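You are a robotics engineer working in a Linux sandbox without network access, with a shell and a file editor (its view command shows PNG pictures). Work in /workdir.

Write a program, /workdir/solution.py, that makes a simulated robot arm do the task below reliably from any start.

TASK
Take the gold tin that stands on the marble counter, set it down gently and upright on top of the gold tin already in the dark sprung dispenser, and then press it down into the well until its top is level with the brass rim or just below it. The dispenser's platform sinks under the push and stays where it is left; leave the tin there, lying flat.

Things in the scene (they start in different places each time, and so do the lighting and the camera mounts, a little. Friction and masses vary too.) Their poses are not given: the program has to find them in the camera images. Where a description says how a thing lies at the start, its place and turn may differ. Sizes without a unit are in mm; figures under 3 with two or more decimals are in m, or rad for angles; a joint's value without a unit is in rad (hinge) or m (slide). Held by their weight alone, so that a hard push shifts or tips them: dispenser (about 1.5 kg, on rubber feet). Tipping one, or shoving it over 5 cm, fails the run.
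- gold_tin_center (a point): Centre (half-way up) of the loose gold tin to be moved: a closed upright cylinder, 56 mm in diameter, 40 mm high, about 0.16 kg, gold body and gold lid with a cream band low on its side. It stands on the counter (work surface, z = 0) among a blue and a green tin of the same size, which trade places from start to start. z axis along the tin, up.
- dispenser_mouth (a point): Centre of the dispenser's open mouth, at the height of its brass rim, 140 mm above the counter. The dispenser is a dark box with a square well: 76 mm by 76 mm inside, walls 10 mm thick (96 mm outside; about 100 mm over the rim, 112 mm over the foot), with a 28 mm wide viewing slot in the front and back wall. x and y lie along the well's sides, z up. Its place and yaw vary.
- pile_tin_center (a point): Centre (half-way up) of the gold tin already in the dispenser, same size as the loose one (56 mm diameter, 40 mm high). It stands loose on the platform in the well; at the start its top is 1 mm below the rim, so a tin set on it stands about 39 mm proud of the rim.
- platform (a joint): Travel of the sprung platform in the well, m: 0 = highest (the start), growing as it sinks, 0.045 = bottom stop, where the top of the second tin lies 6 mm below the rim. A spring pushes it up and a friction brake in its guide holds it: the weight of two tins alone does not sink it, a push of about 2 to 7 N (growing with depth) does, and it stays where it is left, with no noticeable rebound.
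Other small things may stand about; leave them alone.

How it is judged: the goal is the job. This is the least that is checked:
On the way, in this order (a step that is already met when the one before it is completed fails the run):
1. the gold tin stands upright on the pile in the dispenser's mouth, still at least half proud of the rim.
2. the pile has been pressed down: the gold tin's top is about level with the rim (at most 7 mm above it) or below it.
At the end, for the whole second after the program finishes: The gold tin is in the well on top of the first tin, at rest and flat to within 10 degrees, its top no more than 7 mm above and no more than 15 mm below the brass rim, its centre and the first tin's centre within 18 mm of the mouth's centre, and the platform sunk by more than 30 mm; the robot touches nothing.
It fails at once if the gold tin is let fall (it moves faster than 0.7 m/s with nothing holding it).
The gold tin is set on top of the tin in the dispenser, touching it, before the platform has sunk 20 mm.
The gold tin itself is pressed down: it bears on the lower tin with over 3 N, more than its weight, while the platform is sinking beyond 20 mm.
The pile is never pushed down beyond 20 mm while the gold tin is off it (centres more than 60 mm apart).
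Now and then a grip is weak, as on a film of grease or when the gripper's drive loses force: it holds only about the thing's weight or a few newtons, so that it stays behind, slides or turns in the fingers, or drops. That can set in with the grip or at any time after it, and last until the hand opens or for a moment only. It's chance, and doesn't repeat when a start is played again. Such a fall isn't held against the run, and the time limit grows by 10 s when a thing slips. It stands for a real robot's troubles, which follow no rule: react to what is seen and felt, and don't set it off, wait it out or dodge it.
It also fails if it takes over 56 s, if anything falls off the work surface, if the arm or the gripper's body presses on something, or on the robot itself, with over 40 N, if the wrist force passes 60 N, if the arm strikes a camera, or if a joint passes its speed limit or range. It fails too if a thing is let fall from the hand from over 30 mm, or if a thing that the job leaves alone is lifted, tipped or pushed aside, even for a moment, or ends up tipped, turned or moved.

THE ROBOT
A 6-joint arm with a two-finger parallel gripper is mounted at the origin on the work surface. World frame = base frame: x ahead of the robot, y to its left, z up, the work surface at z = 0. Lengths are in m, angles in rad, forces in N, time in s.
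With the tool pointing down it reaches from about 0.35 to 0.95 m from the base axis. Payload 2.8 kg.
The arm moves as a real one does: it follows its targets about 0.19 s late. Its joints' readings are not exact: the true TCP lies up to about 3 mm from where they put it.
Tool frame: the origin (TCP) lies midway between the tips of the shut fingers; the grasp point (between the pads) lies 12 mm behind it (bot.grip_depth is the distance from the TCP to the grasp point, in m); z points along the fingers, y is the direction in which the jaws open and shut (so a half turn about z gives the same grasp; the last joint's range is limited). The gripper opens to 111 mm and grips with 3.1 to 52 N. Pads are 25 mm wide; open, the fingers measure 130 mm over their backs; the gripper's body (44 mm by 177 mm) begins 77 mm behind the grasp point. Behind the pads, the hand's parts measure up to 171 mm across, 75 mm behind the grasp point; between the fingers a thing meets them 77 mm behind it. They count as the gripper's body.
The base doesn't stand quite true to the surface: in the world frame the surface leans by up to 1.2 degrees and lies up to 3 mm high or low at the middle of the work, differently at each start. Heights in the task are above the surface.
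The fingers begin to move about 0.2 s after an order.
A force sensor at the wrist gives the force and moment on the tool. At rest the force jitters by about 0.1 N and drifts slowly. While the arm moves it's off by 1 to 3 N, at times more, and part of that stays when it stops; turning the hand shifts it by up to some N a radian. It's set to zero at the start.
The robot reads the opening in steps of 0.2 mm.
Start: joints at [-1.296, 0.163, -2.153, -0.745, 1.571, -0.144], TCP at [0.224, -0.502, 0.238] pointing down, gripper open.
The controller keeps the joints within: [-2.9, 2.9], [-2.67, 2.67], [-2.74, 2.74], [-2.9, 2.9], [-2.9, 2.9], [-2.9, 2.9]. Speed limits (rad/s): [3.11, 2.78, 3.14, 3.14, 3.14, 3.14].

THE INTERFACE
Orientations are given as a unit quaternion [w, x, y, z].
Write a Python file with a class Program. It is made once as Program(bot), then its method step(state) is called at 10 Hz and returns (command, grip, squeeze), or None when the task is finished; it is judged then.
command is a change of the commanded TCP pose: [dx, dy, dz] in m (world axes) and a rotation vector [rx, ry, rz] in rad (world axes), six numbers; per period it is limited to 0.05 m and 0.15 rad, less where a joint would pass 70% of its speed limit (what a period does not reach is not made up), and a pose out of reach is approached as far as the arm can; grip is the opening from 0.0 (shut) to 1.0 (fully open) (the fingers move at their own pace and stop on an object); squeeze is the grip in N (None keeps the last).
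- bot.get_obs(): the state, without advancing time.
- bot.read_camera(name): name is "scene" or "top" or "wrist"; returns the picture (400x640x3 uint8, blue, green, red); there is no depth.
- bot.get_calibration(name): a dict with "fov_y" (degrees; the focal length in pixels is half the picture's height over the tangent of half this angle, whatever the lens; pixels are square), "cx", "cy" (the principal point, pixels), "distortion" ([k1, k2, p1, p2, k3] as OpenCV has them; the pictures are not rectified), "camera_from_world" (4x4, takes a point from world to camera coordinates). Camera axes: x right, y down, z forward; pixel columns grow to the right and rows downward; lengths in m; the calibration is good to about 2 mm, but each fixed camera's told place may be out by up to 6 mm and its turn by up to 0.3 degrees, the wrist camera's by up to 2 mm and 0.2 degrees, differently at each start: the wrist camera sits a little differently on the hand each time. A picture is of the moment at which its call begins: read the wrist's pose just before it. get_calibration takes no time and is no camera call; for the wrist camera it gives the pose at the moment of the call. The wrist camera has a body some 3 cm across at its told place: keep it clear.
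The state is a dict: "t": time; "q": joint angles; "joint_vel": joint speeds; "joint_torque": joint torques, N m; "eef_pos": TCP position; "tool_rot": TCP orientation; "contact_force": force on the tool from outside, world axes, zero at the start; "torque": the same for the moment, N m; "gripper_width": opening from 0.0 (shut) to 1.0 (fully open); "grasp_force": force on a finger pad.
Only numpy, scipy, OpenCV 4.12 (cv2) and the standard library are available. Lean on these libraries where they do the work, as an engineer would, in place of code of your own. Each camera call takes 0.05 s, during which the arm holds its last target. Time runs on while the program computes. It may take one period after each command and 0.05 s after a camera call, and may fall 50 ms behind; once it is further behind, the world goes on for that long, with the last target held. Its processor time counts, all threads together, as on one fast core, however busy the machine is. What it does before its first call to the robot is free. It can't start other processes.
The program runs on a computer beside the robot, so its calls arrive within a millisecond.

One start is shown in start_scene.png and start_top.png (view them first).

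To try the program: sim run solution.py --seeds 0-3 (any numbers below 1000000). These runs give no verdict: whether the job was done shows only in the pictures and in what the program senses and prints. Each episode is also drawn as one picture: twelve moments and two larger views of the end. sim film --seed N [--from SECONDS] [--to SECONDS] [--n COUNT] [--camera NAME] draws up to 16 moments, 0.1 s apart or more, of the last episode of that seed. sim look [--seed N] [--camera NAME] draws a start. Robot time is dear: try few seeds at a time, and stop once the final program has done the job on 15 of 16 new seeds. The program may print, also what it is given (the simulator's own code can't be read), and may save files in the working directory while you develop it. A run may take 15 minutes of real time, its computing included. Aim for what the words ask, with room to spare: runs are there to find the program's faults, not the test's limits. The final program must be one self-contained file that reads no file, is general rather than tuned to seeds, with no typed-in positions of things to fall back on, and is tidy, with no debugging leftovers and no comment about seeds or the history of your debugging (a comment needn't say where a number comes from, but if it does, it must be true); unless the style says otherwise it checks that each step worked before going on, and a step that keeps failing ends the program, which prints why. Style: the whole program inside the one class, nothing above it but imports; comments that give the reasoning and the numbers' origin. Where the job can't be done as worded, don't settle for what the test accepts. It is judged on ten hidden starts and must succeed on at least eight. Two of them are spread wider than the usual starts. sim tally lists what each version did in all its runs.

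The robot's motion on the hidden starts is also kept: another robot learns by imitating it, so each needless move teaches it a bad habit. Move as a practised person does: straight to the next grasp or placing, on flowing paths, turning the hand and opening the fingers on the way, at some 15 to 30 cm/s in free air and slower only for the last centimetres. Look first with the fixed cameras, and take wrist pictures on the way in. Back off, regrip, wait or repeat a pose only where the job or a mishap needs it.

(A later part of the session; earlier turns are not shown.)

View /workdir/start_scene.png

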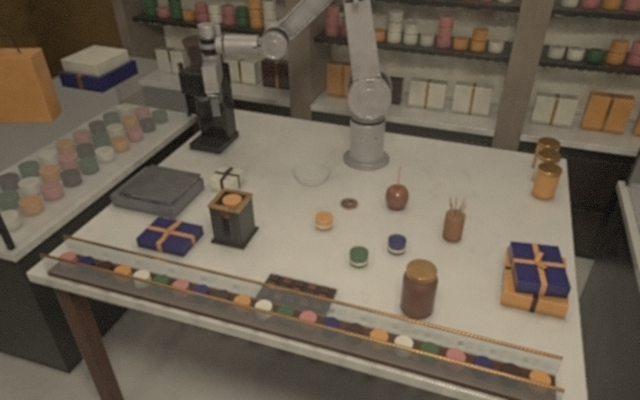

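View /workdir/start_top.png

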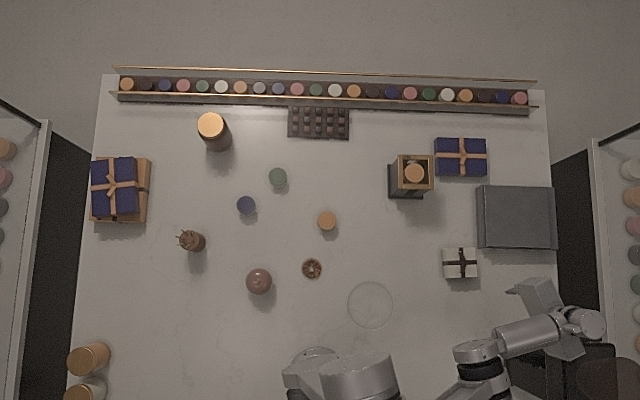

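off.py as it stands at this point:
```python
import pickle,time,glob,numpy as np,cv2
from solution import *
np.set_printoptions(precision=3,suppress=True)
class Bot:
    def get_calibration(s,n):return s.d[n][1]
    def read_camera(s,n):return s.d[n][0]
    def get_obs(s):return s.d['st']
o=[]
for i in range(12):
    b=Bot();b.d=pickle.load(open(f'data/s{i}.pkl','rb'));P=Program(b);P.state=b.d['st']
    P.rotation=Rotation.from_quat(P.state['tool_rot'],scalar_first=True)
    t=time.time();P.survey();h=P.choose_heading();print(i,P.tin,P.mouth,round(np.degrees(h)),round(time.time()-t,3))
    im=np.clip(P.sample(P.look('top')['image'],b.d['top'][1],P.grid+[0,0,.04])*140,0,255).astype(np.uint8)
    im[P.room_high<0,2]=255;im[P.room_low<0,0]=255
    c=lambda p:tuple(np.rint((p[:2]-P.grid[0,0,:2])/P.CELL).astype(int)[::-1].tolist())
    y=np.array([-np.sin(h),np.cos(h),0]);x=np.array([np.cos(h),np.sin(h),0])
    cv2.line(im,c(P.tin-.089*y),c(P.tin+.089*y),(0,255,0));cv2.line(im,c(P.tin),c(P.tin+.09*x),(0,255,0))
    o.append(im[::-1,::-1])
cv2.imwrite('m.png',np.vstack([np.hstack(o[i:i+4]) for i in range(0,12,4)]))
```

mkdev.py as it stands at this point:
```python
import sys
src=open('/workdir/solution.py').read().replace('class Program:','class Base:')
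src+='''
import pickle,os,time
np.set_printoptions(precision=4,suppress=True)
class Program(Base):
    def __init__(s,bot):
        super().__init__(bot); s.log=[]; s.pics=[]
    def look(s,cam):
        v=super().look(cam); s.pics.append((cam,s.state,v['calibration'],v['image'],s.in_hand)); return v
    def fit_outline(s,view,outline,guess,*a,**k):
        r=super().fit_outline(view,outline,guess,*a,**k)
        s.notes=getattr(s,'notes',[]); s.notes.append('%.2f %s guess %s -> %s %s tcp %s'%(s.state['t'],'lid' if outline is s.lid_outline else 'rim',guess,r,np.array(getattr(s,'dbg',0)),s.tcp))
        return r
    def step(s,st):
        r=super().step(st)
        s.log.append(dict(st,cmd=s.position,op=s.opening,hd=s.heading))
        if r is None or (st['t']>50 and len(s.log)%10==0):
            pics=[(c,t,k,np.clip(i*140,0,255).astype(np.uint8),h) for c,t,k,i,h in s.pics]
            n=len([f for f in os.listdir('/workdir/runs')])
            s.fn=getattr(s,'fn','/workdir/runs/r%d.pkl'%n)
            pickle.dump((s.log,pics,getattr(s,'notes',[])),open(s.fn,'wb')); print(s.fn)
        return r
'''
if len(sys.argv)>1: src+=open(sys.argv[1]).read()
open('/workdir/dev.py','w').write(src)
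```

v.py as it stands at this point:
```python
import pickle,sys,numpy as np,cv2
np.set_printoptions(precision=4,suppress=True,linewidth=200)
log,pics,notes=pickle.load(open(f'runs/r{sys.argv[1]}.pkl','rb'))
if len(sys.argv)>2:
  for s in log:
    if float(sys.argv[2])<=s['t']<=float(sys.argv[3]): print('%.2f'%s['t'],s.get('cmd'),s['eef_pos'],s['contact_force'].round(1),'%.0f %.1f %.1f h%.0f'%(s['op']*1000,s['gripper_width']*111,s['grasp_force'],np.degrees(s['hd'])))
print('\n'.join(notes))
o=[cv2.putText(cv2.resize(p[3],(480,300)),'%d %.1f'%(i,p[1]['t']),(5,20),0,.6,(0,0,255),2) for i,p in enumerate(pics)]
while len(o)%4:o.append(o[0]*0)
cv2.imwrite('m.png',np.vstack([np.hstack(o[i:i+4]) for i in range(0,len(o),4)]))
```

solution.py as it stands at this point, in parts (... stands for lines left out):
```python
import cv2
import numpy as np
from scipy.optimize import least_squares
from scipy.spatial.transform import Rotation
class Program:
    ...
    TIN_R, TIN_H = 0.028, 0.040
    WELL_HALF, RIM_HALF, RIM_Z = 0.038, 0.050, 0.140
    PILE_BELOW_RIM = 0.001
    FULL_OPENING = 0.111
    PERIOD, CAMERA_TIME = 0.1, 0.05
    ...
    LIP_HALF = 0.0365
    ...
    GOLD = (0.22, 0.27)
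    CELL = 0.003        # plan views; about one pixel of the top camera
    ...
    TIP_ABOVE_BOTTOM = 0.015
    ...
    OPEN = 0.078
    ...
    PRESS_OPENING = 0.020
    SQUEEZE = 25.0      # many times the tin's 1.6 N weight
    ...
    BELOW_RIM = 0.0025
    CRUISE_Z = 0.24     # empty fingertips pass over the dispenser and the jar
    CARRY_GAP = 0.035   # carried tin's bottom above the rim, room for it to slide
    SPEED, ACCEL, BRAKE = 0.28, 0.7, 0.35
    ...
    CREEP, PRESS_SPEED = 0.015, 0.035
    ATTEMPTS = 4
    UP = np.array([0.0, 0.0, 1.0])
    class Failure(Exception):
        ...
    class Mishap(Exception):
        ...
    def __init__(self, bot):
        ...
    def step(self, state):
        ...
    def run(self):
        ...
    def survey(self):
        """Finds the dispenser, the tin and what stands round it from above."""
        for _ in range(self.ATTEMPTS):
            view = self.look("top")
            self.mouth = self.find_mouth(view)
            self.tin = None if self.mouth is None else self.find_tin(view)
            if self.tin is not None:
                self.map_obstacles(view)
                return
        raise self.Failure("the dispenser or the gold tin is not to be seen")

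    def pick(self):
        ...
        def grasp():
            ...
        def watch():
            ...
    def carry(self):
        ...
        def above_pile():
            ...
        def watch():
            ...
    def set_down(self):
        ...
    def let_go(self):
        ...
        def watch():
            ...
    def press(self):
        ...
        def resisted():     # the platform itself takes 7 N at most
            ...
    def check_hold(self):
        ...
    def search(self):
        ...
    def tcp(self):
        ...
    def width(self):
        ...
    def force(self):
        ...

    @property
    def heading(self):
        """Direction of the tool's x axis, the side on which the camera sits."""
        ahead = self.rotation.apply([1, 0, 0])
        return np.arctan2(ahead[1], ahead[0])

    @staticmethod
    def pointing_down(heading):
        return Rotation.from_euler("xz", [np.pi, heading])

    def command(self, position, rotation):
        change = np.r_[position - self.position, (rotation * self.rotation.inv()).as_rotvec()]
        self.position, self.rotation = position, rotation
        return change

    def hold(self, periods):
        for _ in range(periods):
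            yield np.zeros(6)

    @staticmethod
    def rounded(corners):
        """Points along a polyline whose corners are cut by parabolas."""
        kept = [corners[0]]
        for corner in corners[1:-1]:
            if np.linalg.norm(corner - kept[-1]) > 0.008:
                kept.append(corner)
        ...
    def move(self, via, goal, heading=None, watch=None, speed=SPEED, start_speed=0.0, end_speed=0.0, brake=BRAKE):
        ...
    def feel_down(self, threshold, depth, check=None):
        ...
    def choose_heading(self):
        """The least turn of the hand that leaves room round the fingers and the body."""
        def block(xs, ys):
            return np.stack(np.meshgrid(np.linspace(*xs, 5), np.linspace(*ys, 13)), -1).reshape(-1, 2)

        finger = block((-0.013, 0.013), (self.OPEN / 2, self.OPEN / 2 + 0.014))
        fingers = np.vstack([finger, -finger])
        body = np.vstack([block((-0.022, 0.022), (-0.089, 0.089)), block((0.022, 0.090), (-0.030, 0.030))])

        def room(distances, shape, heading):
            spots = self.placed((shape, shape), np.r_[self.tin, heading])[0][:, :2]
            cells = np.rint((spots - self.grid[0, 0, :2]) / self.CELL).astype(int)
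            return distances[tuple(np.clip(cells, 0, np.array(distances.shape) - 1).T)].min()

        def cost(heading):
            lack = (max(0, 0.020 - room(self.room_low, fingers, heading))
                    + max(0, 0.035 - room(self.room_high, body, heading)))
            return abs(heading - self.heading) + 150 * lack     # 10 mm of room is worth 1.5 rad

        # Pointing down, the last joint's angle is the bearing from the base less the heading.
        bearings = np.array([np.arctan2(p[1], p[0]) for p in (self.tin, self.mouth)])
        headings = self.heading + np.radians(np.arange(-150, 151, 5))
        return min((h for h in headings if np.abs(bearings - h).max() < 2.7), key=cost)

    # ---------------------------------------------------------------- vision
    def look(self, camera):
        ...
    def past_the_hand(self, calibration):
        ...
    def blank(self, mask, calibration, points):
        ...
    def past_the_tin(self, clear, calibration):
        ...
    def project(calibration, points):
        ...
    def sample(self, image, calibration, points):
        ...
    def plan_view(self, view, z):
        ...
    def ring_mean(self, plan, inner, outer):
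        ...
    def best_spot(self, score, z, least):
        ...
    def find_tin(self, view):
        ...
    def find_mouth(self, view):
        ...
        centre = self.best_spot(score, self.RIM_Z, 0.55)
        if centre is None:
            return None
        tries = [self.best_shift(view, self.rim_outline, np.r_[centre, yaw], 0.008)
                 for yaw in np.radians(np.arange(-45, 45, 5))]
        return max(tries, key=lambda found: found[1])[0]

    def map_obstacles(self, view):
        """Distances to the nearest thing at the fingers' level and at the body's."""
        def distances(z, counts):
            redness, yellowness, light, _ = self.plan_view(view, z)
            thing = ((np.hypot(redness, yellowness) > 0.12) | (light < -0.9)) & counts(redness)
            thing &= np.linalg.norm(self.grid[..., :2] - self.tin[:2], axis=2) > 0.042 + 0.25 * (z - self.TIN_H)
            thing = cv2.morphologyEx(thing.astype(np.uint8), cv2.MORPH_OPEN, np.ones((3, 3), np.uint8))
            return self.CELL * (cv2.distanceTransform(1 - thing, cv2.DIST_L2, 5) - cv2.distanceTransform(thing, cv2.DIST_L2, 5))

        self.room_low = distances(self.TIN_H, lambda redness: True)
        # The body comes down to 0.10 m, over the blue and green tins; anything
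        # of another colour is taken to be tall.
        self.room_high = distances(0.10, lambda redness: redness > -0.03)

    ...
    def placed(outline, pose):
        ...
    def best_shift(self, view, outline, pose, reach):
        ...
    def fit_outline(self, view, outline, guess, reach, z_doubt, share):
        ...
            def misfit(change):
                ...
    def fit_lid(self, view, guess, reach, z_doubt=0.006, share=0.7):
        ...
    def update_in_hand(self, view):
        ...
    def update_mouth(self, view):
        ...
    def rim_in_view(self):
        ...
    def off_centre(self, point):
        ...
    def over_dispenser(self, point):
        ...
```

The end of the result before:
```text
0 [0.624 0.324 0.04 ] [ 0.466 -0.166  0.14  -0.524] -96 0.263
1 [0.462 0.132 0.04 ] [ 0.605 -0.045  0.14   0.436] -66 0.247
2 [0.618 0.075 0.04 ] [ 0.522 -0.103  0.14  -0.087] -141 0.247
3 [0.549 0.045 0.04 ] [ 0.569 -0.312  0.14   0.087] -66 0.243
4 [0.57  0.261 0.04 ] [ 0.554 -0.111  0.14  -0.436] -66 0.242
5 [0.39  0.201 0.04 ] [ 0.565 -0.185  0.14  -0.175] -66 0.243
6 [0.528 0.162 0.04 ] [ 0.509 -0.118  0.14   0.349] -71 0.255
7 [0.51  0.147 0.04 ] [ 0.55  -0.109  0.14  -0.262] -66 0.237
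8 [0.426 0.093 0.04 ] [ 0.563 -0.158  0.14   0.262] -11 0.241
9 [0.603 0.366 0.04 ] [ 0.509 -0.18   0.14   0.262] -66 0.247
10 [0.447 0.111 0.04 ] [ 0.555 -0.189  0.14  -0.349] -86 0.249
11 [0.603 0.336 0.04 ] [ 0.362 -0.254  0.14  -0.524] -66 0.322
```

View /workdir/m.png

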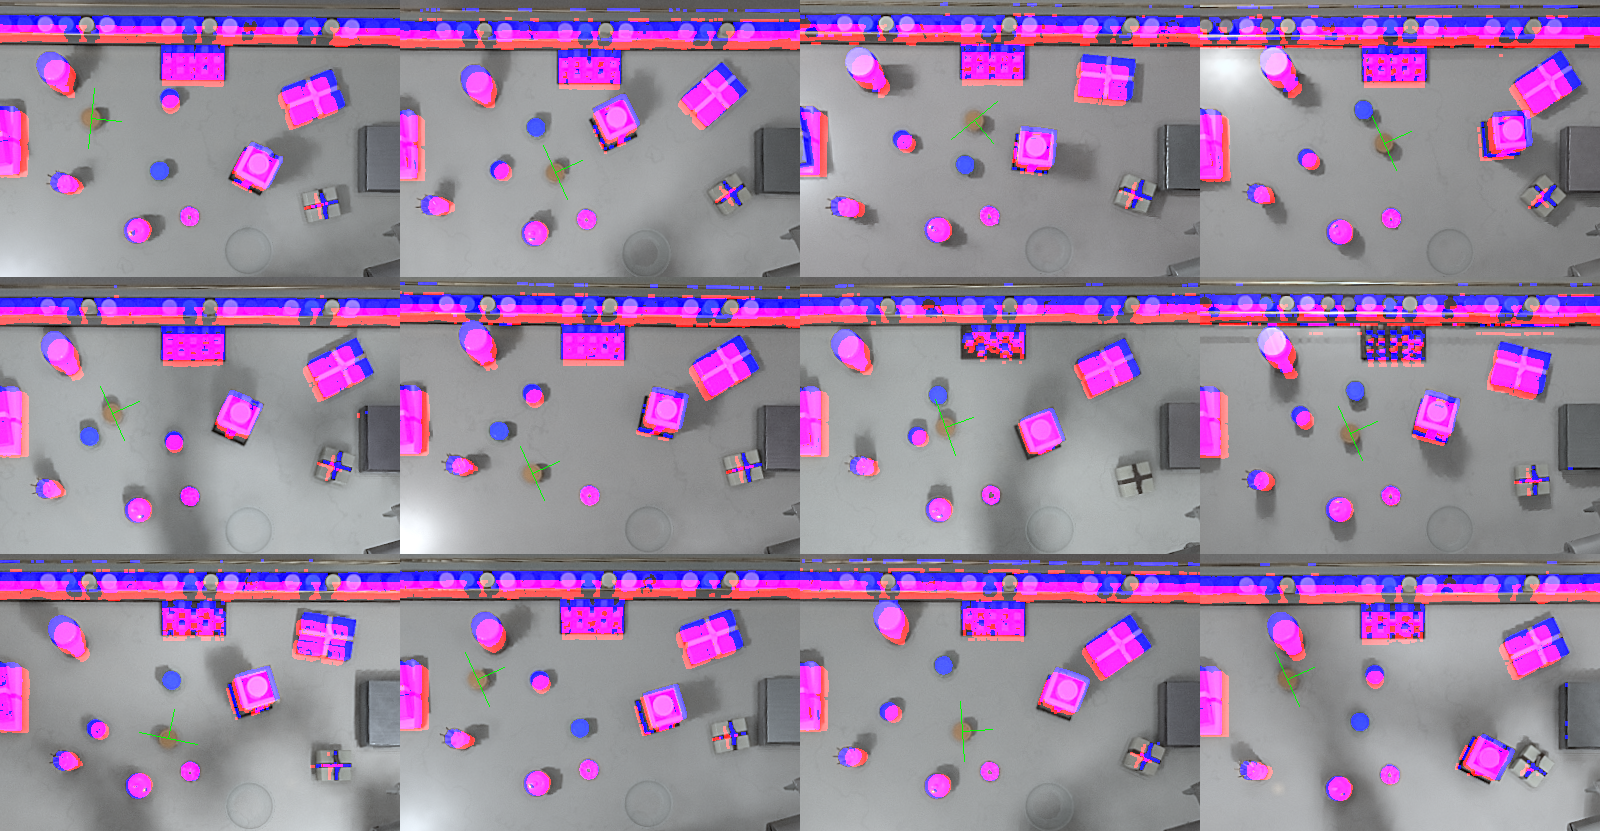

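```bash
cd /workdir; python3 - <<'E'
s=open('solution.py').read()
a=s.index('    def map_obstacles');b=s.index('    @staticmethod\n    def placed')
s=s[:a]+'''    def map_obstacles(self, top, scene):
        """Maps of the distance to the nearest thing, and to the nearest tall thing."""
        def things(view, z, colour, dark):
            redness, yellowness, light, _ = self.plan_view(view, z)
            found = (np.hypot(redness, yellowness) > colour) | (light < dark)
            return found, (redness > -0.05) & (yellowness > -0.1)

        def distances(mask):
            mask = mask & (np.linalg.norm(self.grid[..., :2] - self.tin[:2], axis=2) > self.TIN_R + 0.012)
            mask = cv2.morphologyEx(mask.astype(np.uint8), cv2.MORPH_OPEN, np.ones((3, 3), np.uint8))
            outside, inside = (cv2.distanceTransform(m, cv2.DIST_L2, 5) for m in (1 - mask, mask))
            return self.CELL * (outside - inside)

        # A standing thing's footprint lies in its silhouette at every height that
        # it reaches, from either camera; perspective smear does not. Things over
        # 60 mm count as tall, as some carry sticks too thin to be seen.
        foot, warm = things(top, 0.0, 0.12, -0.8)
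        self.room_low = distances(foot & things(top, 0.03, 0.12, -0.8)[0])
        # `warm` leaves out the blue and green tins, which the body passes over.
        self.room_high = distances(foot & warm & things(top, 0.08, 0.12, -0.8)[0] & things(scene, 0.06, 0.07, -0.4)[0])

'''+s[b:]
s=s.replace('self.map_obstacles(view)','self.map_obstacles(view, self.look("scene"))')
a=s.index('        body = np.vstack([block');b=s.index('        # Pointing down, the last')
s=s[:a]+'''        body = block((-0.022, 0.022), (-0.089, 0.089))
        camera = block((0.022, 0.085), (-0.020, 0.020))

        def lack(distances, shape, wanted, heading):
            spots = self.placed((shape, shape), np.r_[self.tin, heading])[0][:, :2]
            cells = np.rint((spots - self.grid[0, 0, :2]) / self.CELL).astype(int)
            return max(0, wanted - distances[tuple(np.clip(cells, 0, np.array(distances.shape) - 1).T)].min())

        def cost(heading):
            # The camera stays 0.16 m up, higher than the dispenser, and needs least margin.
            short = (lack(self.room_low, fingers, 0.018, heading) + lack(self.room_high, body, 0.035, heading)
                     + 0.5 * lack(self.room_high, camera, 0.015, heading))
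            return abs(heading - self.heading) + 150 * short    # 10 mm of room is worth 1.5 rad

'''+s[b:]
open('solution.py','w').write(s)
E
python3 off.py
```

View /workdir/m.png

```text
0 [0.624 0.324 0.04 ] [ 0.466 -0.166  0.14  -0.524] -86 0.305
1 [0.462 0.132 0.04 ] [ 0.605 -0.045  0.14   0.436] -66 0.257
2 [0.618 0.075 0.04 ] [ 0.522 -0.103  0.14  -0.087] -66 0.277
3 [0.549 0.045 0.04 ] [ 0.569 -0.312  0.14   0.087] -66 0.29
4 [0.57  0.261 0.04 ] [ 0.554 -0.111  0.14  -0.436] -66 0.274
5 [0.39  0.201 0.04 ] [ 0.565 -0.185  0.14  -0.175] -66 0.278
6 [0.528 0.162 0.04 ] [ 0.509 -0.118  0.14   0.349] -66 0.254
7 [0.51  0.147 0.04 ] [ 0.55  -0.109  0.14  -0.262] -66 0.251
8 [0.426 0.093 0.04 ] [ 0.563 -0.158  0.14   0.262] -66 0.248
9 [0.603 0.366 0.04 ] [ 0.509 -0.18   0.14   0.262] -66 0.252
10 [0.447 0.111 0.04 ] [ 0.555 -0.189  0.14  -0.349] -66 0.271
11 [0.603 0.336 0.04 ] [ 0.362 -0.254  0.14  -0.524] -41 0.274
```

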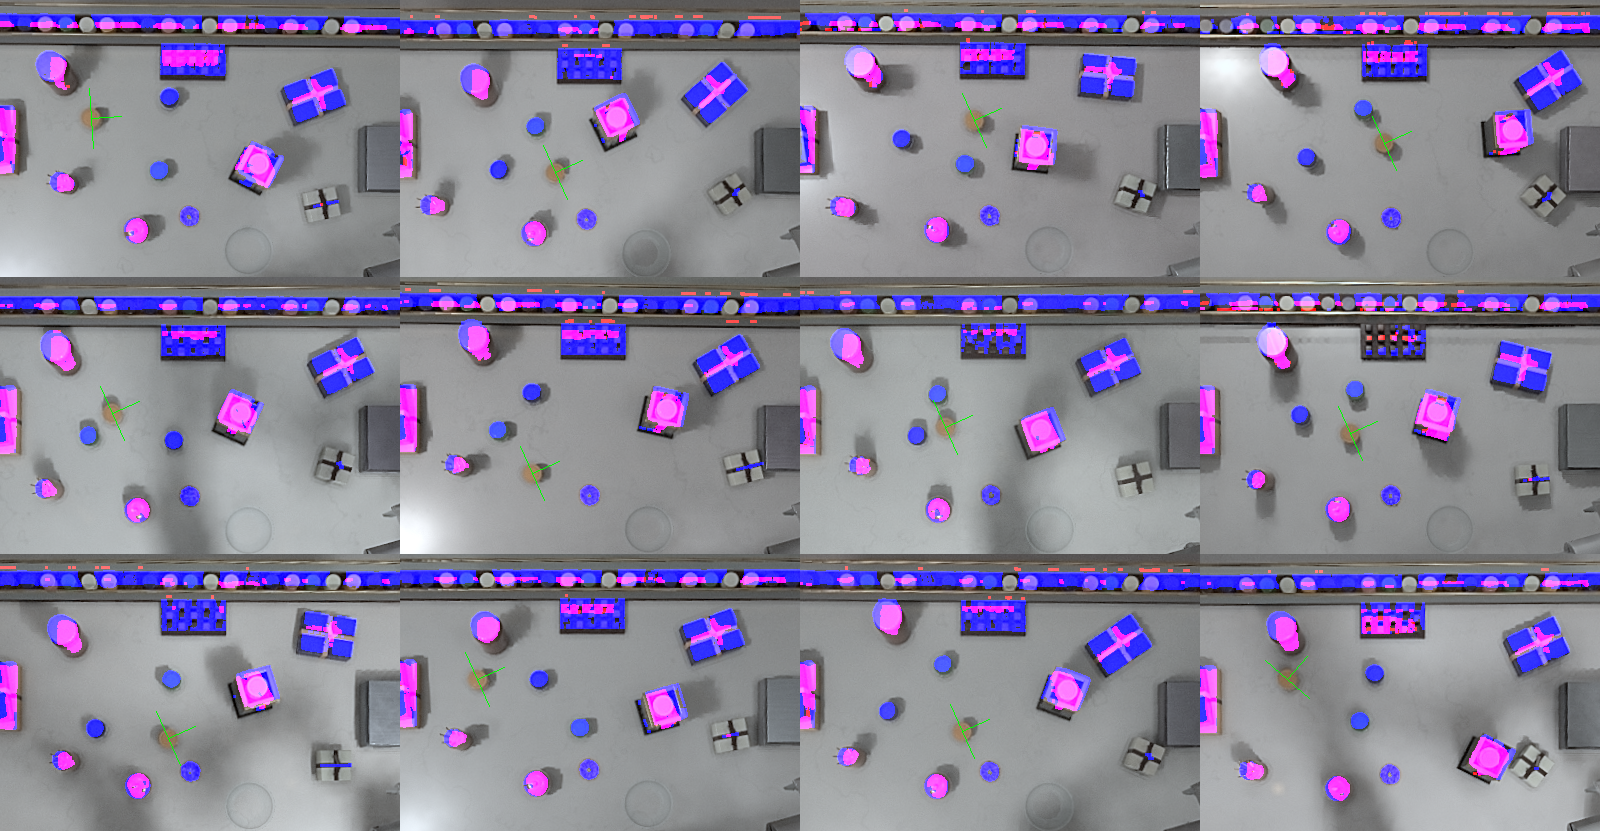

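```bash
cd /workdir; sed -i 's/0\.12, -0\.8)/0.07, -0.65)/g; s/things(scene, 0.06, 0.07, -0.4)/things(scene, 0.06, 0.06, -0.35)/' solution.py; python3 off.py; cp m.png m2.png; python3 mkdev.py; sim run dev.py --seeds 11; python3 v.py 0 0 60
```

View /workdir/m2.png

View /workdir/m.png

```text
0 [0.624 0.324 0.04 ] [ 0.466 -0.166  0.14  -0.524] -91 0.259
1 [0.462 0.132 0.04 ] [ 0.605 -0.045  0.14   0.436] -66 0.259
2 [0.618 0.075 0.04 ] [ 0.522 -0.103  0.14  -0.087] -66 0.251
3 [0.549 0.045 0.04 ] [ 0.569 -0.312  0.14   0.087] -66 0.297
4 [0.57  0.261 0.04 ] [ 0.554 -0.111  0.14  -0.436] -66 0.303
5 [0.39  0.201 0.04 ] [ 0.565 -0.185  0.14  -0.175] -66 0.301
6 [0.528 0.162 0.04 ] [ 0.509 -0.118  0.14   0.349] -66 0.245
7 [0.51  0.147 0.04 ] [ 0.55  -0.109  0.14  -0.262] -66 0.244
8 [0.426 0.093 0.04 ] [ 0.563 -0.158  0.14   0.262] -66 0.269
9 [0.603 0.366 0.04 ] [ 0.509 -0.18   0.14   0.262] -61 0.309
10 [0.447 0.111 0.04 ] [ 0.555 -0.189  0.14  -0.349] -66 0.363
11 [0.603 0.336 0.04 ] [ 0.362 -0.254  0.14  -0.524] -41 0.395
seed 11: ran (15.12 s, 0.22 s of it while the program computed)
  peaks (forces smoothed over 0.04 s; joint_speed as a share of its limit): {'wrist_N': 5.16, 'joint_speed': 0.24}
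  printed:
    DBG rim 0.1401603735072545 0.13989447930481785 sunk 0.005422773568245415 off 0.0009223572835184106 0.0053574696597925575
    Done: the lid is -7 mm below the rim. DBG 0.005080332281013182 0.008752705552156292
    /workdir/runs/r0.pkl
seed 11 drawn, picture: /workdir/pics/film_15_11.png
1 run
0.00 [ 0.225  -0.4988  0.2378] [ 0.2236 -0.502   0.2378] [0. 0. 0.] 78 111.0 0.0 h-66
0.42 [ 0.2293 -0.4893  0.2379] [ 0.2235 -0.502   0.2378] [-0.   0.   0.2] 78 111.0 0.0 h-66
0.52 [ 0.2366 -0.4733  0.2379] [ 0.2235 -0.5019  0.238 ] [-0.8 -1.   0.2] 78 111.0 0.0 h-65
0.62 [ 0.2467 -0.451   0.238 ] [ 0.2252 -0.4962  0.2371] [ 0.2  0.4 -0.8] 78 103.5 0.0 h-65
0.72 [ 0.2582 -0.4255  0.238 ] [ 0.2307 -0.4839  0.2368] [ 0.1 -0.7 -1. ] 78 91.7 0.0 h-64
0.82 [ 0.2698 -0.4     0.2381] [ 0.2394 -0.4662  0.2378] [ 1.7 -1.6 -0.2] 78 80.7 0.0 h-63
0.92 [ 0.2813 -0.3745  0.2382] [ 0.2499 -0.4442  0.2385] [-0.1 -1.4 -0.3] 78 78.3 0.0 h-62
1.02 [ 0.2929 -0.349   0.2382] [ 0.2612 -0.42    0.2391] [-0.6 -0.2  0.7] 78 78.0 0.0 h-61
1.12 [ 0.3044 -0.3235  0.2383] [ 0.2727 -0.395   0.2395] [-2.5 -0.3 -2.2] 78 78.0 0.0 h-60
1.22 [ 0.316  -0.298   0.2384] [ 0.2843 -0.3698  0.2398] [-0.3  0.4 -0.2] 78 78.0 0.0 h-59
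1.32 [ 0.3275 -0.2725  0.2384] [ 0.2962 -0.3449  0.2405] [-0.8 -0.7  0.2] 78 78.0 0.0 h-58
1.42 [ 0.3391 -0.247   0.2385] [ 0.3082 -0.3201  0.2414] [ 0.8 -2.2 -0.8] 78 78.0 0.0 h-57
1.52 [ 0.3506 -0.2214  0.2386] [ 0.3204 -0.2954  0.2424] [1.2 0.6 0.8] 78 78.0 0.0 h-56
1.62 [ 0.3679 -0.1832  0.2387] [ 0.3321 -0.2698  0.2424] [-2.2 -0.6 -0.1] 78 78.0 0.0 h-54
1.77 [ 0.3795 -0.1577  0.2387] [ 0.3479 -0.2348  0.2427] [0.4 0.4 2.7] 78 78.0 0.0 h-53
1.87 [ 0.391  -0.1322  0.2388] [ 0.3594 -0.2101  0.2426] [-0.8 -0.7  1.4] 78 78.0 0.0 h-51
1.97 [ 0.4026 -0.1067  0.2389] [ 0.3722 -0.1821  0.2426] [ 0.5 -0.4 -1.3] 78 78.0 0.0 h-50
2.07 [ 0.4141 -0.0812  0.2389] [ 0.3841 -0.1552  0.2429] [-0.5 -0.4  0.2] 78 78.0 0.0 h-49
2.17 [ 0.4257 -0.0557  0.239 ] [ 0.3939 -0.1281  0.2426] [ 1.4  0.3 -1.6] 78 78.0 0.0 h-48
2.27 [ 0.4372 -0.0301  0.2391] [ 0.4031 -0.1015  0.2413] [-0.5 -0.1 -0.4] 78 78.0 0.0 h-47
2.37 [ 0.4488 -0.0046  0.2391] [ 0.4138 -0.0759  0.2407] [ 2.  -0.4  0.1] 78 78.0 0.0 h-45
2.47 [0.4603 0.0209 0.2392] [ 0.4246 -0.0505  0.2401] [ 0.2 -2.3 -0.1] 78 78.0 0.0 h-45
2.57 [0.4719 0.0464 0.2393] [ 0.4362 -0.0253  0.2404] [-0.3 -0.   0.6] 78 78.0 0.0 h-44
2.67 [0.4834 0.0719 0.2393] [ 0.4476 -0.      0.2406] [-0.3 -1.   0.8] 78 78.0 0.0 h-43
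2.77 [0.495  0.0974 0.2394] [0.4591 0.0253 0.2408] [ 1.  -0.5  1.3] 78 78.0 0.0 h-42
2.87 [0.5065 0.1229 0.2394] [0.4706 0.0506 0.2411] [ 0.3 -0.7 -0.4] 78 78.0 0.0 h-42
2.97 [0.5181 0.1484 0.2395] [0.4824 0.0758 0.2416] [-0.8 -1.4  1.4] 78 78.0 0.0 h-41
3.07 [0.5296 0.1739 0.2396] [0.4947 0.1012 0.2425] [ 0.2 -0.3  1.9] 78 78.0 0.0 h-41
3.17 [0.5412 0.1994 0.2396] [0.5075 0.1267 0.244 ] [-0.7 -0.6  0. ] 78 78.0 0.0 h-41
3.27 [0.5527 0.2249 0.2396] [0.5192 0.1522 0.2445] [ 1.4  0.  -0.5] 78 78.0 0.0 h-41
3.37 [0.5642 0.2503 0.2368] [0.5307 0.1777 0.2447] [-0.7  1.8 -0.4] 78 78.0 0.0 h-41
3.47 [0.5753 0.2749 0.2295] [0.5423 0.2032 0.2449] [ 1.1 -0.7  3.5] 78 78.0 0.0 h-41
3.57 [0.5849 0.2961 0.217 ] [0.554  0.2287 0.2442] [ 0.1 -1.5  1.6] 78 78.0 0.0 h-41
3.67 [0.5925 0.3128 0.1994] [0.5655 0.2537 0.2406] [-2.   1.5  2.1] 78 78.0 0.0 h-41
3.77 [0.5981 0.3251 0.1768] [0.5749 0.2767 0.2311] [-0.2  0.7  1.1] 78 78.0 0.0 h-41
3.87 [0.6015 0.3326 0.1501] [0.5825 0.2962 0.2162] [ 0.4  0.8 -0.6] 78 78.0 0.0 h-41
3.97 [0.6066 0.3353 0.1076] [0.5899 0.3122 0.1979] [1.4 1.4 0.8] 78 78.0 0.0 h-41
4.12 [0.6103 0.3346 0.0822] [0.5959 0.3269 0.1638] [-1.8 -1.3 -0.9] 78 78.0 0.0 h-41
4.22 [0.6139 0.3339 0.0603] [0.6015 0.3321 0.1411] [-1.   0.7  0.4] 78 78.0 0.0 h-41
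4.32 [0.614  0.3339 0.0434] [0.605  0.3338 0.111 ] [ 0.9 -1.1 -3.3] 78 78.0 0.0 h-41
4.42 [0.6131 0.3344 0.0207] [0.607  0.3347 0.0832] [ 1.5  0.1 -0.9] 78 78.0 0.0 h-41
4.57 [0.613  0.3345 0.0122] [0.6081 0.3351 0.0538] [-0.8 -0.  -0.9] 78 78.0 0.0 h-41
4.67 [0.613  0.3345 0.0075] [0.6098 0.3358 0.0408] [-0.3  0.6  0.3] 78 78.0 0.0 h-41
4.77 [0.613  0.3345 0.0063] [0.6096 0.3357 0.0264] [-1.3  1.1 -0.7] 78 78.0 0.0 h-41
4.87 [0.613  0.3345 0.0063] [0.6099 0.3359 0.0157] [ 0.6 -0.4  0.2] 78 78.0 0.0 h-41
4.97 [0.613  0.3345 0.0063] [0.6104 0.3361 0.01  ] [ 0.4 -0.9 -0.1] 0 78.0 0.0 h-41
5.07 [0.613  0.3345 0.0063] [0.6112 0.3362 0.0085] [-0.4  0.   0.3] 0 78.0 0.0 h-41
5.17 [0.613  0.3345 0.0063] [0.6119 0.3365 0.0087] [ 0.2 -0.2  0.5] 0 78.0 0.0 h-41
5.27 [0.613  0.3345 0.0063] [0.6123 0.3363 0.0085] [ 0.3 -0.3  0.6] 0 70.3 0.0 h-41
5.37 [0.613  0.3345 0.0063] [0.6127 0.3352 0.0079] [ 0.2 -0.1  0.2] 0 58.6 0.6 h-41
5.47 [0.613  0.3345 0.0098] [0.6133 0.3347 0.0078] [-0.9  0.3  3.8] 0 55.7 25.0 h-41
5.57 [0.613  0.3345 0.0203] [0.6135 0.3345 0.0078] [-0.4  0.5  3.6] 0 55.7 25.0 h-41
5.67 [0.613  0.3345 0.0378] [0.6136 0.3343 0.0078] [-0.3  0.7  3.6] 0 55.7 25.0 h-41
5.77 [0.613  0.3344 0.0623] [0.613  0.334  0.0101] [-0.5 -1.6 -3.5] 0 55.7 25.0 h-41
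5.87 [0.6119 0.3314 0.1017] [0.6142 0.3343 0.0232] [ 0.7 -1.  -1.8] 0 55.7 25.0 h-41
6.02 [0.6085 0.3233 0.1278] [0.6167 0.3354 0.0552] [ 0.3 -0.9 -2.7] 0 55.7 25.0 h-41
6.12 [0.6029 0.3101 0.1498] [0.6151 0.3336 0.077 ] [ 0.4 -0.3 -1.8] 0 55.7 25.0 h-41
6.22 [0.5955 0.2926 0.1665] [0.6138 0.329  0.1059] [ 0.5  1.1 -1.3] 0 55.7 25.0 h-41
6.32 [0.586  0.2699 0.1785] [0.6108 0.3201 0.1336] [ 0.7 -0.1 -2.4] 0 55.7 25.0 h-41
6.42 [0.5754 0.2449 0.185 ] [0.6051 0.3061 0.1551] [ 0.5  1.3 -3.5] 0 55.7 25.0 h-41
6.52 [0.5646 0.2192 0.1871] [0.5972 0.2872 0.1709] [ 0.   0.6 -2.7] 0 55.7 25.0 h-41
6.62 [0.5537 0.1934 0.1872] [0.5879 0.2646 0.1818] [-0.6  1.8 -1.5] 0 55.7 25.0 h-41
6.72 [0.5428 0.1676 0.1872] [0.5759 0.2394 0.1863] [ 1.9  1.2 -3.5] 0 55.7 25.0 h-41
6.82 [0.532  0.1418 0.1872] [0.5647 0.2137 0.188 ] [ 0.5  3.3 -2.5] 0 55.7 25.0 h-41
6.92 [0.5211 0.116  0.1872] [0.5538 0.1879 0.1884] [ 2.1 -1.8  0.2] 0 55.7 25.0 h-41
7.02 [0.5102 0.0902 0.1872] [0.5429 0.162  0.1884] [-1.3 -0.3 -1.6] 0 55.7 25.0 h-41
7.12 [0.4993 0.0644 0.1872] [0.5321 0.1361 0.1883] [-0.4  0.2 -2.4] 0 55.7 25.0 h-41
7.22 [0.4885 0.0386 0.1872] [0.5213 0.1103 0.1884] [ 0.4 -0.5 -2.2] 0 55.7 25.0 h-41
7.32 [0.4776 0.0128 0.1872] [0.5105 0.0843 0.1885] [-1.6 -1.8 -2.4] 0 55.7 25.0 h-41
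7.42 [ 0.4667 -0.013   0.1872] [0.4997 0.0585 0.1886] [-1.1  0.1 -2.9] 0 55.7 25.0 h-41
7.52 [ 0.4558 -0.0388  0.1872] [0.4888 0.0326 0.1886] [-2.6  0.8 -2.5] 0 55.7 25.0 h-41
7.62 [ 0.445  -0.0646  0.1872] [0.4779 0.0067 0.1887] [-1.3  1.  -2.1] 0 55.7 25.0 h-41
7.72 [ 0.4341 -0.0904  0.1872] [ 0.4671 -0.0192  0.1887] [-0.1  1.  -1.2] 0 55.7 25.0 h-41
7.82 [ 0.4232 -0.1163  0.1872] [ 0.4563 -0.0451  0.1888] [ 0.3 -0.   0.4] 0 55.7 25.0 h-41
7.92 [ 0.4124 -0.1421  0.1871] [ 0.4454 -0.071   0.1888] [-1.6 -0.2 -4.4] 0 55.7 25.0 h-41
8.02 [ 0.3966 -0.1808  0.1897] [ 0.4346 -0.0969  0.1889] [-0.8  0.5 -2. ] 0 55.7 25.0 h-41
8.17 [ 0.3876 -0.2029  0.1895] [ 0.4196 -0.1323  0.189 ] [ 1.4  0.3 -2.2] 0 55.7 25.0 h-41
8.27 [ 0.3799 -0.2211  0.1867] [ 0.4103 -0.1579  0.1907] [ 0.7 -1.4 -1.9] 0 55.7 25.0 h-41
8.37 [ 0.3738 -0.2358  0.1828] [ 0.3993 -0.1846  0.192 ] [-0.3 -2.4 -0.6] 0 55.7 25.0 h-41
8.47 [ 0.3692 -0.2465  0.1773] [ 0.3887 -0.206   0.1917] [ 0.7 -0.1 -1.4] 0 55.7 25.0 h-41
8.57 [ 0.3671 -0.2515  0.1695] [ 0.3804 -0.2234  0.1898] [ 0.3 -2.  -1.5] 0 55.7 25.0 h-41
8.67 [ 0.3648 -0.2503  0.1566] [ 0.3747 -0.2375  0.1859] [ 0.1 -0.7 -0.5] 0 55.7 25.0 h-41
8.82 [ 0.3626 -0.249   0.1517] [ 0.3704 -0.2503  0.1763] [-0.3 -1.1 -0.9] 0 55.7 25.0 h-41
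8.92 [ 0.3603 -0.2477  0.1486] [ 0.368  -0.2518  0.1675] [-0.2 -1.4 -0.8] 0 55.7 25.0 h-41
9.02 [ 0.3603 -0.2477  0.1471] [ 0.3653 -0.251   0.1586] [-0.4 -1.7 -2.3] 0 55.7 25.0 h-41
9.12 [ 0.3603 -0.2477  0.1456] [ 0.3628 -0.2498  0.1528] [-0.5 -1.4 -1.9] 0 55.7 25.0 h-41
9.22 [ 0.3603 -0.2477  0.1441] [ 0.3614 -0.249   0.1501] [ 0.3 -0.7 -1.3] 0 55.7 25.0 h-41
9.32 [ 0.3603 -0.2477  0.1441] [ 0.3614 -0.2492  0.149 ] [-0.3  0.7  3.4] 78 55.7 25.0 h-41
9.42 [ 0.3603 -0.2477  0.1441] [ 0.3613 -0.2492  0.1476] [ 1.  -0.3  3.5] 78 55.7 25.0 h-41
9.52 [ 0.3606 -0.2482  0.1476] [ 0.3608 -0.2489  0.146 ] [ 1.  -0.5  2.8] 78 55.7 25.0 h-41
9.62 [ 0.3614 -0.2496  0.158 ] [ 0.3602 -0.2483  0.1449] [-0.2 -0.1  0.2] 78 63.2 0.0 h-41
9.72 [ 0.3626 -0.2531  0.1765] [ 0.3601 -0.2481  0.1449] [ 0.7 -0.7  0.8] 78 74.5 0.0 h-41
9.87 [ 0.3632 -0.2542  0.1841] [ 0.358  -0.2466  0.15  ] [0.1 0.2 1. ] 78 77.8 0.0 h-41
9.97 [ 0.3635 -0.2548  0.1882] [ 0.3594 -0.2491  0.1611] [-0.2  0.7  0.1] 20 78.0 0.0 h-41
10.07 [ 0.3636 -0.2549  0.1891] [ 0.3611 -0.2519  0.1742] [ 0.8 -0.7  1.6] 20 78.0 0.0 h-41
10.17 [ 0.3636 -0.2549  0.1891] [ 0.362  -0.2534  0.1829] [ 0.4 -0.3  1.4] 20 78.0 0.0 h-41
10.27 [ 0.3636 -0.2549  0.1891] [ 0.3624 -0.2541  0.1867] [ 0.8 -0.4  0.7] 20 70.3 0.0 h-41
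10.37 [ 0.3636 -0.2549  0.1876] [ 0.3627 -0.2545  0.1876] [ 0.2  0.1 -0.5] 20 58.6 0.0 h-41
10.47 [ 0.3636 -0.2549  0.1861] [ 0.363  -0.2546  0.1878] [ 0.4  0.3 -0.3] 20 46.4 0.0 h-41
10.57 [ 0.3636 -0.2549  0.1846] [ 0.3631 -0.2547  0.1879] [ 0.3  0.3 -0.1] 20 34.0 0.0 h-41
10.67 [ 0.3636 -0.2549  0.1831] [ 0.3631 -0.2547  0.1879] [ 0.2  0.2 -0.1] 20 23.0 0.0 h-41
10.77 [ 0.3636 -0.2549  0.1816] [ 0.3642 -0.2558  0.1889] [-0.  -0.2 -0.1] 20 20.3 0.0 h-41
10.87 [ 0.3636 -0.2549  0.1801] [ 0.3652 -0.2568  0.1881] [-0.2 -0.   0.1] 20 20.1 0.0 h-41
10.97 [ 0.3636 -0.2549  0.1786] [ 0.3657 -0.2572  0.1861] [ 0.8 -0.   0.6] 20 19.9 0.0 h-41
11.07 [ 0.3636 -0.2549  0.1771] [ 0.3648 -0.2564  0.1831] [-0.4 -0.1  0.6] 20 19.9 0.0 h-41
11.17 [ 0.3636 -0.2549  0.1756] [ 0.3643 -0.2558  0.1809] [-0.2  0.4  0.1] 20 19.9 0.0 h-41
11.27 [ 0.3636 -0.2549  0.1741] [ 0.3641 -0.2556  0.1793] [ 0.6 -0.3 -0. ] 20 19.9 0.0 h-41
11.37 [ 0.3636 -0.2549  0.1726] [ 0.3639 -0.2555  0.1776] [ 0.2 -0.1  0.2] 20 19.9 0.0 h-41
11.47 [ 0.3636 -0.2549  0.1711] [ 0.3638 -0.2554  0.176 ] [ 0.2  0.2 -0.2] 20 19.9 0.0 h-41
11.57 [ 0.3636 -0.2549  0.1696] [ 0.3638 -0.2554  0.1745] [-0.  -0.   0.1] 20 19.9 0.0 h-41
11.67 [ 0.3636 -0.2549  0.1668] [ 0.3638 -0.2554  0.173 ] [-0.6 -0.1  3.1] 20 19.9 1.6 h-41
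11.77 [ 0.3636 -0.2549  0.1633] [ 0.364  -0.2556  0.1717] [-0.2  0.6  3.7] 20 19.9 1.6 h-41
11.87 [ 0.3636 -0.2549  0.1598] [ 0.364  -0.2556  0.1698] [-1.   0.4  4.2] 20 19.9 1.7 h-41
11.97 [ 0.3636 -0.2549  0.1563] [ 0.364  -0.2555  0.1668] [-0.7  0.7  4.5] 20 19.9 1.8 h-41
12.07 [ 0.3636 -0.2549  0.1528] [ 0.3639 -0.2555  0.1632] [0.1 0.  4.1] 20 19.9 1.9 h-41
12.17 [ 0.3636 -0.2549  0.1493] [ 0.3639 -0.2555  0.1596] [ 0.4 -0.1  4.5] 20 19.9 2.0 h-41
12.27 [ 0.3636 -0.2549  0.1459] [ 0.3639 -0.2555  0.1561] [ 0.9 -0.9  4.9] 20 19.9 2.1 h-41
12.37 [ 0.3636 -0.2549  0.143 ] [ 0.3638 -0.2554  0.1526] [ 0.5 -1.2  5.2] 20 19.9 2.2 h-41
12.47 [ 0.3636 -0.2549  0.1408] [ 0.3638 -0.2554  0.1492] [ 0.8 -0.9  4.7] 20 19.9 2.3 h-41
12.57 [ 0.3636 -0.2549  0.1392] [ 0.3637 -0.2553  0.1459] [ 0.2 -1.5  4.7] 20 19.9 2.4 h-41
12.67 [ 0.3636 -0.2549  0.1381] [ 0.3637 -0.2553  0.1432] [ 0.  -1.4  3.9] 20 19.9 2.4 h-41
12.77 [ 0.3636 -0.2549  0.1377] [ 0.3637 -0.2553  0.1411] [ 1.1 -1.2  4.8] 20 19.9 2.5 h-41
12.87 [ 0.3636 -0.2549  0.1377] [ 0.3637 -0.2553  0.1397] [ 0.9 -1.   5.3] 20 19.9 2.5 h-41
12.97 [ 0.3636 -0.2549  0.1412] [ 0.3637 -0.2553  0.1388] [ 0.8 -0.9  4.9] 20 19.9 2.5 h-41
13.07 [ 0.3636 -0.2549  0.1517] [ 0.3637 -0.2553  0.1385] [ 0.6 -0.7  4.8] 20 19.9 2.3 h-41
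13.17 [ 0.3636 -0.2549  0.1661] [ 0.3635 -0.2551  0.1386] [ 1.  -1.3  4.7] 20 19.9 1.9 h-41
13.27 [ 0.3636 -0.2549  0.1773] [ 0.36   -0.2515  0.1393] [-0.8 -0.2 -0.3] 20 19.9 0.0 h-41
13.37 [ 0.3636 -0.2549  0.185 ] [ 0.3593 -0.2508  0.149 ] [ 0.5  0.  -0.9] 20 19.9 0.0 h-41
13.47 [ 0.3636 -0.2549  0.1893] [ 0.3605 -0.252   0.1628] [-0.6  0.3 -0. ] 20 19.9 0.0 h-41
13.57 [ 0.3636 -0.2549  0.1902] [ 0.361  -0.2525  0.1741] [-0.5 -1.   1.3] 20 19.9 0.0 h-41
13.67 [ 0.3636 -0.2549  0.1902] [ 0.3611 -0.2526  0.1813] [-0.2 -0.8  0.2] 20 19.9 0.0 h-41
13.77 [ 0.3636 -0.2549  0.1902] [ 0.3617 -0.2533  0.1856] [-0.2  0.3  0.3] 20 19.9 0.0 h-41
1.62 rim guess [ 0.362  -0.254   0.14   -0.5236] -> [ 0.366  -0.2512  0.1349 -0.4639] [58 92] tcp [ 0.3321 -0.2698  0.2424]
3.97 lid guess [0.603 0.336 0.04  0.   ] -> [ 0.614   0.3339  0.0355 -0.    ] [46 48] tcp [0.5899 0.3122 0.1979]
4.42 lid guess [0.614  0.3339 0.0355 0.    ] -> [ 0.613   0.3345  0.0313 -0.    ] [48 48] tcp [0.607  0.3347 0.0832]
5.87 lid guess [0.6139 0.3341 0.0467 0.    ] -> [ 0.6132  0.3331  0.0489 -0.    ] [18 19] tcp [0.6142 0.3343 0.0232]
8.02 lid guess [ 0.4336 -0.0982  0.2146  0.    ] -> [ 0.4335 -0.0981  0.2147 -0.    ] [19 19] tcp [ 0.4346 -0.0969  0.1889]
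8.02 rim guess [ 0.366  -0.2512  0.1349 -0.4639] -> [ 0.3661 -0.2528  0.1405 -0.4933] [52 84] tcp [ 0.4346 -0.0969  0.1889]
8.67 lid guess [ 0.3737 -0.2387  0.2117  0.    ] -> [ 0.378  -0.2437  0.2202  0.    ] [16 19] tcp [ 0.3747 -0.2375  0.1859]
8.67 rim guess [ 0.3661 -0.2528  0.1405 -0.4933] -> [ 0.3636 -0.2539  0.1399 -0.4789] [32 48] tcp [ 0.3747 -0.2375  0.1859]
9.72 lid guess [ 0.3636 -0.2539  0.1784  0.    ] -> [ 0.3636 -0.2549  0.1791  0.    ] [21 30] tcp [ 0.3601 -0.2481  0.1449]
13.77 lid guess [ 0.3636 -0.2549  0.1377  0.    ] -> [ 0.3596 -0.2504  0.1464 -0.    ] [19 27] tcp [ 0.3617 -0.2533  0.1856]
```

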